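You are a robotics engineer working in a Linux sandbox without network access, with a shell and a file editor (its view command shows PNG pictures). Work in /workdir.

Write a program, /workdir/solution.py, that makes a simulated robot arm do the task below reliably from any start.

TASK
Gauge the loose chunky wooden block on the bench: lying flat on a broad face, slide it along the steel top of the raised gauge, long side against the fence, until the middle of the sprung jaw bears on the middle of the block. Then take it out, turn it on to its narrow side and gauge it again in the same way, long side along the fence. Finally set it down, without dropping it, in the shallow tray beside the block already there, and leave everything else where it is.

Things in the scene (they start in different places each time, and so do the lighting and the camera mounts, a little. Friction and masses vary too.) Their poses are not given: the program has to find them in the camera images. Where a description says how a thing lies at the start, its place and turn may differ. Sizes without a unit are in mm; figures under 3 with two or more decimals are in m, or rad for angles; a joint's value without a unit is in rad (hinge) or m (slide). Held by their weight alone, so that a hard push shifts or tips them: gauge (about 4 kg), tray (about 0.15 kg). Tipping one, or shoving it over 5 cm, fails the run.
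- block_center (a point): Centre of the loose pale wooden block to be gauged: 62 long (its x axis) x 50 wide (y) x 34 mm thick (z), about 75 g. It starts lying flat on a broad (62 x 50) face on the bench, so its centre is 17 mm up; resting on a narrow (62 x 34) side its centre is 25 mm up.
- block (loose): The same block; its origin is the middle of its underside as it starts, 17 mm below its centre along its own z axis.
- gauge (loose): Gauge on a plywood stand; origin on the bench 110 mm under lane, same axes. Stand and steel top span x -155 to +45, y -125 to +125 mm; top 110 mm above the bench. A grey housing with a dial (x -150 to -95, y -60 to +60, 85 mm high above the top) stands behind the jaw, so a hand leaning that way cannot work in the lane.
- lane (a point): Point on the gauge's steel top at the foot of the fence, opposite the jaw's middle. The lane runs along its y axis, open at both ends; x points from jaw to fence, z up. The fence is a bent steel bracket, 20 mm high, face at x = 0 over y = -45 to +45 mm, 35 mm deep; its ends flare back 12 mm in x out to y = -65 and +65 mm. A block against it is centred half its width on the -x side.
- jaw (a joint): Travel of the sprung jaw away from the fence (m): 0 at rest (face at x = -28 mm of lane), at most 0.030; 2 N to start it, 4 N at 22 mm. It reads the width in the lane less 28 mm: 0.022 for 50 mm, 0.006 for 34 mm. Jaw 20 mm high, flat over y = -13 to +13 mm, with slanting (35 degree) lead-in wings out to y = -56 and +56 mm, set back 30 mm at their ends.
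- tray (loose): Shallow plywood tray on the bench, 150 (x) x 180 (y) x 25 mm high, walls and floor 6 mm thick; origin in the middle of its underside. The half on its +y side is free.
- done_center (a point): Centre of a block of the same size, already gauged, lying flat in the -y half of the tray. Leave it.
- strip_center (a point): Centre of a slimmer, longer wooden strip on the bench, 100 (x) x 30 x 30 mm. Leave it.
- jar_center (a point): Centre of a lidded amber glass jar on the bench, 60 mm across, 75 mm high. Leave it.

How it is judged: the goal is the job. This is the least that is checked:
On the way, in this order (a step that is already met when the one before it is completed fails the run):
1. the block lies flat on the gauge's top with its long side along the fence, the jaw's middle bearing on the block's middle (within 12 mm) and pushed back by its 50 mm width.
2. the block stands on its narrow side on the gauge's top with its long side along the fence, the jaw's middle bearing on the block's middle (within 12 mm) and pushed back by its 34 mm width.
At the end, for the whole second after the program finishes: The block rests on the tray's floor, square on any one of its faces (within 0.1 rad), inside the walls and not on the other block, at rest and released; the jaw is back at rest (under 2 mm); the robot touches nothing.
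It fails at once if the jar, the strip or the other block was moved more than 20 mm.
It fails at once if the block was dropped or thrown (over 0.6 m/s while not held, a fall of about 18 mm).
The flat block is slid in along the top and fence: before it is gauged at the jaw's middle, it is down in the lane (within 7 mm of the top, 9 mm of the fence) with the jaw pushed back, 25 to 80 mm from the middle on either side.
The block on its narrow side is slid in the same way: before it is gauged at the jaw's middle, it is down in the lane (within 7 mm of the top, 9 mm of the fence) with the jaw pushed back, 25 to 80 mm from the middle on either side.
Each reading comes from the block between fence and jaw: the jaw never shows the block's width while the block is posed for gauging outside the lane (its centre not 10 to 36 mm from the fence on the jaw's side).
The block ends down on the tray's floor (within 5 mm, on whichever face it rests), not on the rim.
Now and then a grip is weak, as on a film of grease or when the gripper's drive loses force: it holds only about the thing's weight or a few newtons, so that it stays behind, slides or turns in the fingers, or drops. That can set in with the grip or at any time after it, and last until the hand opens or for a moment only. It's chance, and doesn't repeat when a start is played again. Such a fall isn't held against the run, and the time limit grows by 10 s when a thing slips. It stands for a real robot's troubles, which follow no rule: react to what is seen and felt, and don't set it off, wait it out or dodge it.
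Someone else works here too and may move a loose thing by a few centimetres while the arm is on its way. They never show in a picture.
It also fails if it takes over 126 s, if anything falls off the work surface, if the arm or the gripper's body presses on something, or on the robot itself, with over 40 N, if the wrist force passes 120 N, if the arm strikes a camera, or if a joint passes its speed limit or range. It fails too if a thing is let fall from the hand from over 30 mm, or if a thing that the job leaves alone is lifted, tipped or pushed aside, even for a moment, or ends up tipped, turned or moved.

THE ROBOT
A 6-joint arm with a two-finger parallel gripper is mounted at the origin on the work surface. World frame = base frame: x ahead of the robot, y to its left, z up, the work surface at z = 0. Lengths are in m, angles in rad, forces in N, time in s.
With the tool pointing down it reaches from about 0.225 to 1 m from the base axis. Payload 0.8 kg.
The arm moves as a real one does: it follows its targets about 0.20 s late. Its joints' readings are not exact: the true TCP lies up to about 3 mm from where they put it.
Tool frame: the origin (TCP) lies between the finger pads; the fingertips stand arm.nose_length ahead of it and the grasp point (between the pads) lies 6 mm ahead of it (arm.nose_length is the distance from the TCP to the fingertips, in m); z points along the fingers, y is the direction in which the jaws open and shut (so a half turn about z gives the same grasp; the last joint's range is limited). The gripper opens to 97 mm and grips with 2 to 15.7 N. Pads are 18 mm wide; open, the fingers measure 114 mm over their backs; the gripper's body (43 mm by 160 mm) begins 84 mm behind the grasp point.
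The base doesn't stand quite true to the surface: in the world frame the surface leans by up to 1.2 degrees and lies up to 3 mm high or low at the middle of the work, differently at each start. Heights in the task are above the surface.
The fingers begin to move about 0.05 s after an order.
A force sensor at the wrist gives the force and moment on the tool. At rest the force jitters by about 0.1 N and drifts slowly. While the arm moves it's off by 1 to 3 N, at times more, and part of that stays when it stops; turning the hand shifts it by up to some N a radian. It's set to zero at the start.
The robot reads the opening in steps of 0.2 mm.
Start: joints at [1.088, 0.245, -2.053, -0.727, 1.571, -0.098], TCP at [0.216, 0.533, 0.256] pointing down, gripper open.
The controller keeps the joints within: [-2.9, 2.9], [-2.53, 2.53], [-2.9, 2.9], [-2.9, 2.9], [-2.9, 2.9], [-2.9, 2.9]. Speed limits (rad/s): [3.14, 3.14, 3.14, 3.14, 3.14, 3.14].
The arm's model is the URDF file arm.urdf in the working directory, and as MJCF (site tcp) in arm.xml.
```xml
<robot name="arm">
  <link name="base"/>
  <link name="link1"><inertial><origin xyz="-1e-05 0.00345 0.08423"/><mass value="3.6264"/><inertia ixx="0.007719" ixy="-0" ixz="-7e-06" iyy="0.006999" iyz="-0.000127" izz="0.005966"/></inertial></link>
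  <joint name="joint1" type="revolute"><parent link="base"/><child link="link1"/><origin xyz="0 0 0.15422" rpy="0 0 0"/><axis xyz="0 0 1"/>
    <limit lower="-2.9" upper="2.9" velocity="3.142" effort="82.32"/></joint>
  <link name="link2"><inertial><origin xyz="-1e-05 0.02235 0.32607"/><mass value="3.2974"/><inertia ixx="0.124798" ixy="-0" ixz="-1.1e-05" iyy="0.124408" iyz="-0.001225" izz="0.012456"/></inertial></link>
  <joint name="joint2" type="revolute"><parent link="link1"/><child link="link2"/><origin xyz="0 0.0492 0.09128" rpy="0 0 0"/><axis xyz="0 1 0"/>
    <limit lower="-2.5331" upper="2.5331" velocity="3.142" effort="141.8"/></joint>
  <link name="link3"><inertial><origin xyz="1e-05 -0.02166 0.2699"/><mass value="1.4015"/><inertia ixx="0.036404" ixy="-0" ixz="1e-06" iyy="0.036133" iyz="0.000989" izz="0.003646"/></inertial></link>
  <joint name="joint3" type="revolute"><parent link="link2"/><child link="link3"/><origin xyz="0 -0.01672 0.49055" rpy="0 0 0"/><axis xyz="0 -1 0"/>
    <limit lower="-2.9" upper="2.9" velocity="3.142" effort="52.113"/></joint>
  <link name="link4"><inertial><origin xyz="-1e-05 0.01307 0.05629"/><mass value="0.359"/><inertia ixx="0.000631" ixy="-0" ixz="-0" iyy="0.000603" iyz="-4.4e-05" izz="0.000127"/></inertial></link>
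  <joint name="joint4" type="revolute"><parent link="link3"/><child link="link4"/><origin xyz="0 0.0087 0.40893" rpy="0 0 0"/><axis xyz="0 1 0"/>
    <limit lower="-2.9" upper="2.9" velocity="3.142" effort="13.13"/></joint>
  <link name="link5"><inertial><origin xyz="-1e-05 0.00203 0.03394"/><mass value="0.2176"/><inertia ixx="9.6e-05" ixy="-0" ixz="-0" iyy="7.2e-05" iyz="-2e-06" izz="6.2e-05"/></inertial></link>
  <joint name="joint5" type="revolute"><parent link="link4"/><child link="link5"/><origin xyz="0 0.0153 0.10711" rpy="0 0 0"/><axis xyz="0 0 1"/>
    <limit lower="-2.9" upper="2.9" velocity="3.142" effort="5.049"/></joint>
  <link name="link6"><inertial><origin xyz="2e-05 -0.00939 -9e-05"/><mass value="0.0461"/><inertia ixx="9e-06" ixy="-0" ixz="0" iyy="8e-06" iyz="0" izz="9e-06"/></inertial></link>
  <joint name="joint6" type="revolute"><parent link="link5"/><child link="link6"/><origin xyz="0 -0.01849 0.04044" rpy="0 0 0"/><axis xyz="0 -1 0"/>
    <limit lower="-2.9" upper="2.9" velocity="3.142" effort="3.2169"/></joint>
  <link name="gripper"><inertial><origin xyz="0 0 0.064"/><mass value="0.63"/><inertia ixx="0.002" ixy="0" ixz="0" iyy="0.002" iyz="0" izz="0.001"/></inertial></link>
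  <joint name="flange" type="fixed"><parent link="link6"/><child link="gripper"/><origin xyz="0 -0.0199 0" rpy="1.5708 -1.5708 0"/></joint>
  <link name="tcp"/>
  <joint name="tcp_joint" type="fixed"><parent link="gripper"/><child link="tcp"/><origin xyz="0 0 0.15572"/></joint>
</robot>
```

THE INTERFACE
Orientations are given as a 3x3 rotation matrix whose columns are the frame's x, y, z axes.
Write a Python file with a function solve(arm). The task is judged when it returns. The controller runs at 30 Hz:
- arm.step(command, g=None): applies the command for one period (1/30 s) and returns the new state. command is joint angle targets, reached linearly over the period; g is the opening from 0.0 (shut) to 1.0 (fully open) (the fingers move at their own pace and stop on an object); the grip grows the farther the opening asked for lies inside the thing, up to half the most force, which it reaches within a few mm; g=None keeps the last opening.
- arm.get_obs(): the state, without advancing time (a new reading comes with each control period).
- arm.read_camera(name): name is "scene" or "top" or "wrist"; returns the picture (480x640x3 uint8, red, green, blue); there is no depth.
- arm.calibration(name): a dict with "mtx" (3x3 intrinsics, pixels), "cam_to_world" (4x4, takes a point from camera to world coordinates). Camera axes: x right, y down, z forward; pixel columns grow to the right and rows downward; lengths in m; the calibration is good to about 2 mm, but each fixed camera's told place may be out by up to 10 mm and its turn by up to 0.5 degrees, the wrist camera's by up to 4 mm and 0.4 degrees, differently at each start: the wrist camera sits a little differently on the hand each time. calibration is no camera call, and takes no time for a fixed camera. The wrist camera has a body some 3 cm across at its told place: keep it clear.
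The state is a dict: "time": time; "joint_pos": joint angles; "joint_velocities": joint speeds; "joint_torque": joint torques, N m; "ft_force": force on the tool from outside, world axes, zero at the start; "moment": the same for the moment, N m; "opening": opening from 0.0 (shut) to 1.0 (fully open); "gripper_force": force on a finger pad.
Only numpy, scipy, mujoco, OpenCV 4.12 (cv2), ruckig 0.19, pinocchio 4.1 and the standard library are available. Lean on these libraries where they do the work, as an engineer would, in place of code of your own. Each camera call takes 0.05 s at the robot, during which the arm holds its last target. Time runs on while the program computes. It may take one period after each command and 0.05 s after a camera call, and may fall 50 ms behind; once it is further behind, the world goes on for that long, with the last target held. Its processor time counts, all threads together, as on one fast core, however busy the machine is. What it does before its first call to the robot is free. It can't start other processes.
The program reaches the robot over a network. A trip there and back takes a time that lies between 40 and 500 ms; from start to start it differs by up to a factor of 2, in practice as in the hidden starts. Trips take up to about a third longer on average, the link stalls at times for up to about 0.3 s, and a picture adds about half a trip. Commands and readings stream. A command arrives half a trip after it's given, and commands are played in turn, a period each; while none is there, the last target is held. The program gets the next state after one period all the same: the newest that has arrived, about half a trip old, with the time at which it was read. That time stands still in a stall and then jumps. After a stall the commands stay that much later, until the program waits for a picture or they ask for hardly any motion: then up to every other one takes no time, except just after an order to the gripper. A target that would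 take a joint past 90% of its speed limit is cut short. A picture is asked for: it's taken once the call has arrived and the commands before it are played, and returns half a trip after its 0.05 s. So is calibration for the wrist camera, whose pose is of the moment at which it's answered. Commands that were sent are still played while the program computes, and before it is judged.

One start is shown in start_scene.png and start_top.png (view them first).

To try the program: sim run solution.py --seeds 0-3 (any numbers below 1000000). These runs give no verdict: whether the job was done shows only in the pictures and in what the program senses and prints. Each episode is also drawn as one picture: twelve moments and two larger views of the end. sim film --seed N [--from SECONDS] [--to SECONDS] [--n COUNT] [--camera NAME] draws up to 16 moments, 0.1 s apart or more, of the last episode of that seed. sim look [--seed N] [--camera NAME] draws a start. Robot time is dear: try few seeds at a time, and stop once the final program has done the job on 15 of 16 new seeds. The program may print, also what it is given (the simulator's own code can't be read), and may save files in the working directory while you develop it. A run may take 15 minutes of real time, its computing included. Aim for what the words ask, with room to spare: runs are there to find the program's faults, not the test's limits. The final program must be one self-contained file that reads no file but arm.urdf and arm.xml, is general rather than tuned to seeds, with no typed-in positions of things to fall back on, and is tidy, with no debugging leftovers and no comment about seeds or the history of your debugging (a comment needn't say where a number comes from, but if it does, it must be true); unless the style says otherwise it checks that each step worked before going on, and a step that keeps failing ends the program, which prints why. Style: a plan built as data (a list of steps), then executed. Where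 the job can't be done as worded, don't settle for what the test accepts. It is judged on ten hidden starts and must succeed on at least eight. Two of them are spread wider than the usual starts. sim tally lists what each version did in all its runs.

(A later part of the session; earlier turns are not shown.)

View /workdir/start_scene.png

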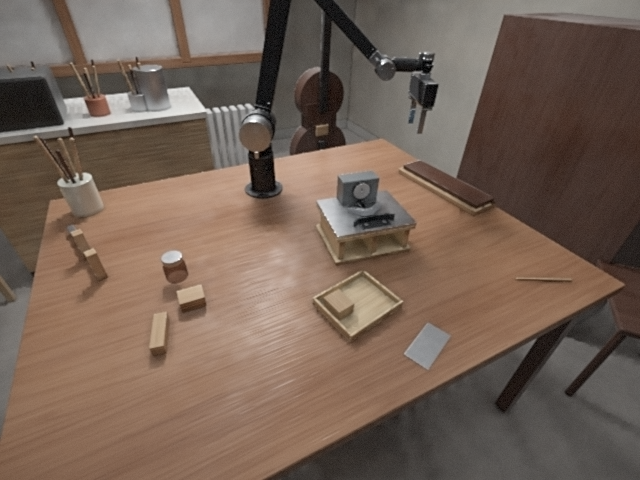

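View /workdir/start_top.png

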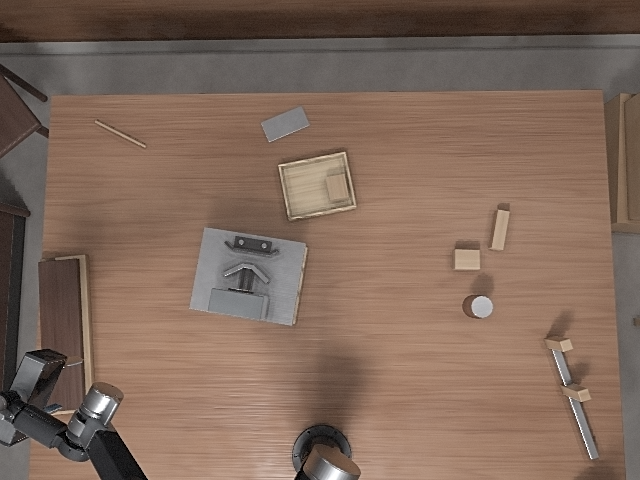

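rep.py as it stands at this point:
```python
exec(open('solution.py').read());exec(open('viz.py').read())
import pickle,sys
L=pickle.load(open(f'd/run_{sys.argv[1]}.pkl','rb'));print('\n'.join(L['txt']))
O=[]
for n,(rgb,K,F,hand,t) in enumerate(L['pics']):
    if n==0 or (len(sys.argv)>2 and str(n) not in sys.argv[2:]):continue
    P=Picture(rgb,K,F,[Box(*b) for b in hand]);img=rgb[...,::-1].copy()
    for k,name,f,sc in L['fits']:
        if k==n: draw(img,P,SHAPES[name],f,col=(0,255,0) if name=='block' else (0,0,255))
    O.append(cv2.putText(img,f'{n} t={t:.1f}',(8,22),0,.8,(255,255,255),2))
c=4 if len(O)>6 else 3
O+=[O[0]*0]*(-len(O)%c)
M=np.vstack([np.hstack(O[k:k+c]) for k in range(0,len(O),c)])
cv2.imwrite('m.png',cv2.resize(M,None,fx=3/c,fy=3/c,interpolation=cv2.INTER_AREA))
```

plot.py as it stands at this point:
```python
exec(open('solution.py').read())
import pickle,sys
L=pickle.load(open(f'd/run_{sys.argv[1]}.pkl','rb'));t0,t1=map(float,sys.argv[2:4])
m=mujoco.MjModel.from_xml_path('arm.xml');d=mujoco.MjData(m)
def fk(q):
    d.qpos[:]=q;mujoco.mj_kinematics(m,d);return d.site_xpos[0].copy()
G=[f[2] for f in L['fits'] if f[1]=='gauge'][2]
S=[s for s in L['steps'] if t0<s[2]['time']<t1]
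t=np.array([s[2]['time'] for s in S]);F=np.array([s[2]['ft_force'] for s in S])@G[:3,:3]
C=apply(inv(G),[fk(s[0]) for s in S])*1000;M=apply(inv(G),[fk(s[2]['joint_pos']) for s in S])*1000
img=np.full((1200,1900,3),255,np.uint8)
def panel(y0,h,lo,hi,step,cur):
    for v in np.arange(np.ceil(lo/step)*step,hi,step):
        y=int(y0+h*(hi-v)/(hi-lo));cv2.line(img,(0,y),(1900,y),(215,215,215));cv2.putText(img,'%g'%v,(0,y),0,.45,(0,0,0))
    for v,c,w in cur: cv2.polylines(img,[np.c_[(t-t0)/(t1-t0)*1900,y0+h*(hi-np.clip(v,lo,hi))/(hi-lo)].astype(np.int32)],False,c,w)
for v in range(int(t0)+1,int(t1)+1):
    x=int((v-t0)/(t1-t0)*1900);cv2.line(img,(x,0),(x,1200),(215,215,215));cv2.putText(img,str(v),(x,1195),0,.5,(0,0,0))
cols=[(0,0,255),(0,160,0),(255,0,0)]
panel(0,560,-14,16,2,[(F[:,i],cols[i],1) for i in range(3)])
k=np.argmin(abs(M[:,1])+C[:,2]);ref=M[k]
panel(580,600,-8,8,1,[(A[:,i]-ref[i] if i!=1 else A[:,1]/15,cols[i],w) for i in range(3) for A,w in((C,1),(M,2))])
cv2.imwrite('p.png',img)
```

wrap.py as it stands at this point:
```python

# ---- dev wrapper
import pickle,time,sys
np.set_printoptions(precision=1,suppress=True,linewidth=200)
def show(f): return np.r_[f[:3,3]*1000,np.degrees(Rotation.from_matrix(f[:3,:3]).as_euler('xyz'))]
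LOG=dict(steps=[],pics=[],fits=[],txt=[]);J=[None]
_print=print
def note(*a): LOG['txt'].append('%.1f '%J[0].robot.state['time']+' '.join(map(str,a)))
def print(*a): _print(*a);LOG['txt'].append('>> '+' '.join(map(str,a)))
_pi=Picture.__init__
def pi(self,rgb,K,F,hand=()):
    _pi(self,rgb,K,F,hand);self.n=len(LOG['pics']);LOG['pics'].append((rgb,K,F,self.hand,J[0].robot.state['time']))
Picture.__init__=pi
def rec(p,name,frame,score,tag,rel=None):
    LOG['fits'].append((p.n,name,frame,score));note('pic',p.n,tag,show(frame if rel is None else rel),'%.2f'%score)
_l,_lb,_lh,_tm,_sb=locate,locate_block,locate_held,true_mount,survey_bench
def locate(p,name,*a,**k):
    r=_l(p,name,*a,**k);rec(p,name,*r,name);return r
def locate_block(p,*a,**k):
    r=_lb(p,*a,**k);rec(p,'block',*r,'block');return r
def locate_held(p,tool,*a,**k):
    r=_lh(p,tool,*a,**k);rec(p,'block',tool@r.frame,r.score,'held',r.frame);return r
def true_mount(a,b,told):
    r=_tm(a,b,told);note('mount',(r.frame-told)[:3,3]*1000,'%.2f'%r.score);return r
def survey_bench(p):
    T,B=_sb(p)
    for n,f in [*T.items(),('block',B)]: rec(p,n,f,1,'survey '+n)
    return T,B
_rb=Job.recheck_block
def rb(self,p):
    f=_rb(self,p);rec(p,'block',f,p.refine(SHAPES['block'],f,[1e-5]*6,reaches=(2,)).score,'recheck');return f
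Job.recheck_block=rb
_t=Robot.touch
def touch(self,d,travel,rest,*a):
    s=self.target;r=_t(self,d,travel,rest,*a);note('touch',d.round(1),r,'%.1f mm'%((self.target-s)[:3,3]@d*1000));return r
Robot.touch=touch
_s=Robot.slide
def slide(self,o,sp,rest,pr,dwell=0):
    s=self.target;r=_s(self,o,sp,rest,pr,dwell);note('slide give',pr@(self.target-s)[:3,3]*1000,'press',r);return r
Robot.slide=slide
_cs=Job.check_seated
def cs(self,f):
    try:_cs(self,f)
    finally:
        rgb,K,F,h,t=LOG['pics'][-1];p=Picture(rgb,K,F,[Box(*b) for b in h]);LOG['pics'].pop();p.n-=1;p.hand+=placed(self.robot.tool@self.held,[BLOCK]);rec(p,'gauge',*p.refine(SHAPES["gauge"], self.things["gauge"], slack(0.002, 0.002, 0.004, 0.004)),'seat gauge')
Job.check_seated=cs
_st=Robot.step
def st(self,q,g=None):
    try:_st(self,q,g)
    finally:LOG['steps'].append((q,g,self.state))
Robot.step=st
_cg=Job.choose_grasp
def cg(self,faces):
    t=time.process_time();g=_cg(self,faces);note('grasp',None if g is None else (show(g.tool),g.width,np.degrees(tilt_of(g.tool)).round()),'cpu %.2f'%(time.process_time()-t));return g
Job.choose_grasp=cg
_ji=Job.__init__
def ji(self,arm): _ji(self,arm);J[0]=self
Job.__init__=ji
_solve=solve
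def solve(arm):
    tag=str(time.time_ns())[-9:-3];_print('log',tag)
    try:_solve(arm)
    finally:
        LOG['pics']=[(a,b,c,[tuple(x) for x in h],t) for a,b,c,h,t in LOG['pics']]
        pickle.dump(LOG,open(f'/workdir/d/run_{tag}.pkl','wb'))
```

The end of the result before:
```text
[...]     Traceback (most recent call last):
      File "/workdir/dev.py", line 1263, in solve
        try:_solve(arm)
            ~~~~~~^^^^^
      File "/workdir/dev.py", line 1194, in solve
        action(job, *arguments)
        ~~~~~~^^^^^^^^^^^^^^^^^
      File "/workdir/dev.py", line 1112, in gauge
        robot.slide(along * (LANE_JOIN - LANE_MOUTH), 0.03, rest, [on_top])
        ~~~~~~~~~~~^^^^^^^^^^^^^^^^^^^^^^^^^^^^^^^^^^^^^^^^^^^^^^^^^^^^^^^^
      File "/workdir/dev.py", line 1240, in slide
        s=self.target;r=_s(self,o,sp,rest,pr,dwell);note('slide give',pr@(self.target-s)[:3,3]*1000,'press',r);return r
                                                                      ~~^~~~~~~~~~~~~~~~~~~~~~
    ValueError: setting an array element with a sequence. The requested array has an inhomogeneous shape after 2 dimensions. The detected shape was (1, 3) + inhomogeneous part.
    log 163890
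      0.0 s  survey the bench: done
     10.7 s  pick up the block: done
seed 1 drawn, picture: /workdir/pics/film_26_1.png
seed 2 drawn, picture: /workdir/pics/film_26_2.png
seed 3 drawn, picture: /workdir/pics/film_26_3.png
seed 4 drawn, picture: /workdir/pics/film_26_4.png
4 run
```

```bash
cd /workdir; sed -i "s/note('slide give',pr@/note('slide give',np.array([p[0] for p in pr])@/" wrap.py; wc -l solution.py; grep -n "^def \|^class \|    def " solution.py | awk -F'def |class ' '{print $2}' | cut -d'(' -f1 | sort | uniq -d; python rep.py 073876 3 4 5| tail -8; cat solution.py wrap.py > dev.py; sim run dev.py --seeds 1-2
```

View /workdir/m.png

```text
1201 solution.py
__init__
measure
6.9 pic 3 recheck [ 375.8 -415.9    7.5   -0.1    0.    30.5] 0.95
>>   9.9 s  pick up the block: done
13.7 pic 4 held [   1.7   -0.4   12.7 -159.4    4.4  -88. ] 0.87
>> the block has moved 2 mm and turned 0.09 rad in the fingers
13.7 pic 4 gauge [493.5 319.9 107.7   0.4  -1.    2. ] 0.72
15.5 pic 5 held [   1.6   -0.4   13.1 -159.8    4.2  -87.9] 0.89
15.5 pic 5 gauge [493.3 318.9 110.2   0.4  -0.9   1.9] 0.75
19.9 touch [ 0.  0. -1.] True 5.5 mm
seed 1: ran (68.21 s, 1.32 s of it while the program computed)
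  peaks (forces smoothed over 0.04 s; joint_speed as a share of its limit): {'wrist_N': 16.5, 'joint_speed': 0.7}
  printed:
    log 369177
      0.0 s  survey the bench: done
     10.1 s  pick up the block: done
    gauged across 50 mm, seen [0.2 0.3 1.7] mm and 0.006 rad from its seat
     31.0 s  gauge it lying flat: done
     33.0 s  take it out: done
    gauged across 34 mm, seen [-7.7 -1.8  1.7] mm and 0.009 rad from its seat
     49.9 s  gauge it on its narrow side: done
     51.9 s  take it out again: done
     66.6 s  set it down in the tray: done
seed 2: ran (71.13 s, 1.63 s of it while the program computed)
  peaks (forces smoothed over 0.04 s; joint_speed as a share of its limit): {'wrist_N': 6.25, 'joint_speed': 0.69}; upsets: ['block was moved 19 mm at 6.4 s']
  printed:
    log 388309
      0.0 s  survey the bench: done
     12.1 s  pick up the block: done
    gauged across 50 mm, seen [-0.2 -0.5  1.5] mm and 0.054 rad from its seat
     31.9 s  gauge it lying flat: done
     33.8 s  take it out: done
    gauged across 34 mm, seen [ 0.1  1.  -2.7] mm and 0.011 rad from its seat
     52.3 s  gauge it on its narrow side: done
     54.3 s  take it out again: done
    the block has moved 4 mm and turned 0.09 rad in the fingers
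     69.5 s  set it down in the tray: done
seed 1 drawn, picture: /workdir/pics/film_28_1.png
seed 2 drawn, picture: /workdir/pics/film_28_2.png
2 run
```

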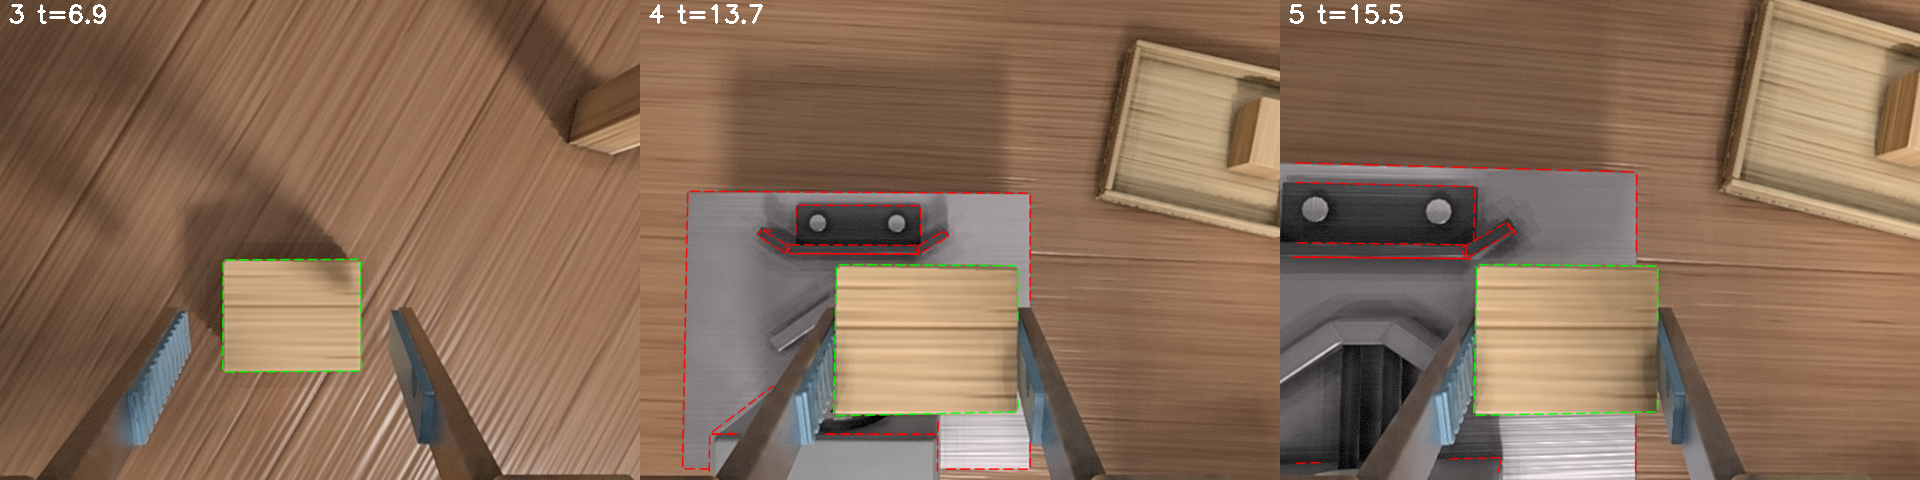

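```bash
cd /workdir; python rep.py 369177 | tail -n +14; cp m.png m0.png; python rep.py 388309| tail -n +18; python plot.py 369177 17 52; python - <<'E'
import pickle,cv2,numpy as np
O=[]
for tag,n in (('073876',4),('369177',4),('388309',5)):
    L=pickle.load(open(f'd/run_{tag}.pkl','rb'));print([round(s[2]['opening']*97,1) for s in L['steps'] if 12.5<s[2]['time']<12.6])
    I=cv2.resize(L['pics'][n][0][250:440,170:400,::-1],None,fx=2.8,fy=2.8,interpolation=cv2.INTER_CUBIC);O.append(I)
cv2.imwrite('m2.png',np.hstack(O))
E
```

View /workdir/m.png

View /workdir/p.png

View /workdir/m2.png

```text
7.1 pic 3 recheck [ 603.9 -341.4    9.6    0.1    0.2   29.7] 0.95
>>  10.1 s  pick up the block: done
13.5 pic 4 held [   3.3    1.    13.2 -159.8    0.2  -90. ] 0.94
13.5 pic 4 gauge [692.  172.  101.5   0.1   1.1  12.6] 0.83
15.4 pic 5 held [   3.2    0.9   13.9 -160.1    0.2  -90.2] 0.94
15.4 pic 5 gauge [692.  171.3  99.9   0.1   1.   12.6] 0.76
19.2 touch [-0. -0. -1.] True 3.8 mm
20.8 slide give [-0.] press [6.3]
24.2 touch [ 1.   0.2 -0. ] True 2.1 mm
30.1 slide give [ 1.4 -0.2] press [5.5 1. ]
31.0 pic 6 held [   3.8    1.1   12.6 -160.5    0.5  -90.1] 0.95
>> gauged across 50 mm, seen [0.2 0.3 1.7] mm and 0.006 rad from its seat
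31.0 pic 6 seat gauge [691.2 171.  101.    0.1   1.   12.5] 0.73
>>  31.0 s  gauge it lying flat: done
>>  33.0 s  take it out: done
34.0 pic 7 held [   3.5    1.1   12.6 -160.7    0.5  -89.7] 0.95
34.0 pic 7 gauge [691.9 171.6 102.8  -0.9   1.7  12.3] 0.79
37.2 pic 8 held [   2.1    1.2   14.9 -161.     0.7  -89.6] 0.87
41.7 touch [-0. -0. -1.] True 6.7 mm
43.3 slide give [-0.4] press [15.5]
45.3 touch [ 1.   0.2 -0. ] True -0.7 mm
48.9 slide give [-1.1 -2.9] press [4.1 9.2]
49.9 pic 9 held [   1.2    1.4   14.2 -161.     0.6  -89.6] 0.99
>> gauged across 34 mm, seen [-7.7 -1.8  1.7] mm and 0.009 rad from its seat
49.9 pic 9 seat gauge [691.1 170.5 103.   -0.6   1.6  12.4] 0.67
>>  49.9 s  gauge it on its narrow side: done
>>  51.9 s  take it out again: done
56.6 pic 10 held [   1.7    1.1   12.2 -161.4    0.8  -89.8] 0.93
56.6 pic 10 tray [ 665.2 -153.2   -7.8   -0.1    0.3   -2.9] 0.88
56.6 pic 10 block [ 664.6 -214.1   12.3    0.    -0.    -2.5] 0.82
56.6 pic 10 block [649.9 -99.3  17.8   0.   -0.  176.5] 0.37
59.3 pic 11 held [   1.5    0.8   13.  -164.8    1.5  -89.2] 0.93
59.3 pic 11 tray [ 662.7 -153.    -9.    -0.1    0.3   -2.8] 0.85
63.8 touch [-0. -0. -1.] True 7.4 mm
66.6 pic 12 recheck [ 668.3 -113.2   11.9   -0.3    0.1   -2.5] 0.94
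>>  66.6 s  set it down in the tray: done
9.1 pic 4 recheck [ 546.6 -317.2   11.2    0.3    0.   114.8] 0.92
>>  12.1 s  pick up the block: done
15.9 pic 5 held [   2.1    0.5   14.1 -159.9    0.2  -90. ] 0.89
15.9 pic 5 gauge [559.6 336.5 113.2   0.5   0.1 -12.3] 0.81
17.8 pic 6 held [   2.1    0.5   14.3 -159.9    0.4  -89.9] 0.88
17.8 pic 6 gauge [559.4 335.8 115.6   0.5   0.1 -12.4] 0.74
23.0 touch [ 0.  0. -1.] True 7.0 mm
24.6 slide give [0.3] press [0.6]
26.6 touch [ 1.  -0.2 -0. ] True 0.5 mm
30.8 slide give [0.5 2.1] press [3.5 1.6]
31.9 pic 7 held [   3.6    1.1   10.9 -158.    -1.5  -91.3] 0.92
>> gauged across 50 mm, seen [-0.2 -0.5  1.5] mm and 0.054 rad from its seat
31.9 pic 7 seat gauge [558.1 336.3 112.8   0.5   0.  -12.4] 0.78
>>  31.9 s  gauge it lying flat: done
>>  33.8 s  take it out: done
34.9 pic 8 held [   4.2    1.    11.5 -158.3   -1.6  -90.7] 0.89
34.9 pic 8 gauge [560.4 335.6 113.9   0.8  -0.5 -12.4] 0.72
37.9 pic 9 held [   4.5    0.7   12.4 -158.3   -1.8  -90.4] 0.87
43.2 touch [ 0.  0. -1.] True 9.0 mm
44.8 slide give [0.5] press [0.2]
47.7 touch [ 1.  -0.2  0. ] True 3.5 mm
51.3 slide give [0.9 0.9] press [2. 3.]
52.3 pic 10 held [   5.9    0.1   10.5 -158.2   -1.8  -89.9] 0.86
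>> gauged across 34 mm, seen [ 0.1  1.  -2.7] mm and 0.011 rad from its seat
52.3 pic 10 seat gauge [559.3 335.  113.6   0.2  -1.1 -12.5] 0.36
>>  52.3 s  gauge it on its narrow side: done
>>  54.3 s  take it out again: done
59.1 pic 11 held [   2.2    0.1   13.1 -162.2    1.4  -89.2] 0.93
>> the block has moved 4 mm and turned 0.09 rad in the fingers
59.1 pic 11 tray [692.3 -13.2  -0.4  -0.1  -0.  -13.3] 0.80
59.1 pic 11 block [671.9 -57.6  17.9   0.    0.  160.5] 0.96
59.1 pic 11 block [677.1  56.2  10.5  -0.   -0.  166.9] 0.61
62.1 pic 12 held [   2.1    0.1   12.2 -157.7    1.6  -88.9] 0.88
62.1 pic 12 tray [692.  -10.5  -9.6  -0.1  -0.  -13.4] 0.83
66.5 touch [-0. -0. -1.] True 7.5 mm
69.5 pic 13 block [702.3  25.   18.5  -0.    0.  166.6] 0.78
69.5 pic 13 recheck [702.3  25.   18.5  -0.    0.  166.6] 0.78
>>  69.5 s  set it down in the tray: done
[62.5, 62.5, 62.5]
[62.3, 62.3]
[62.3, 62.3]
```

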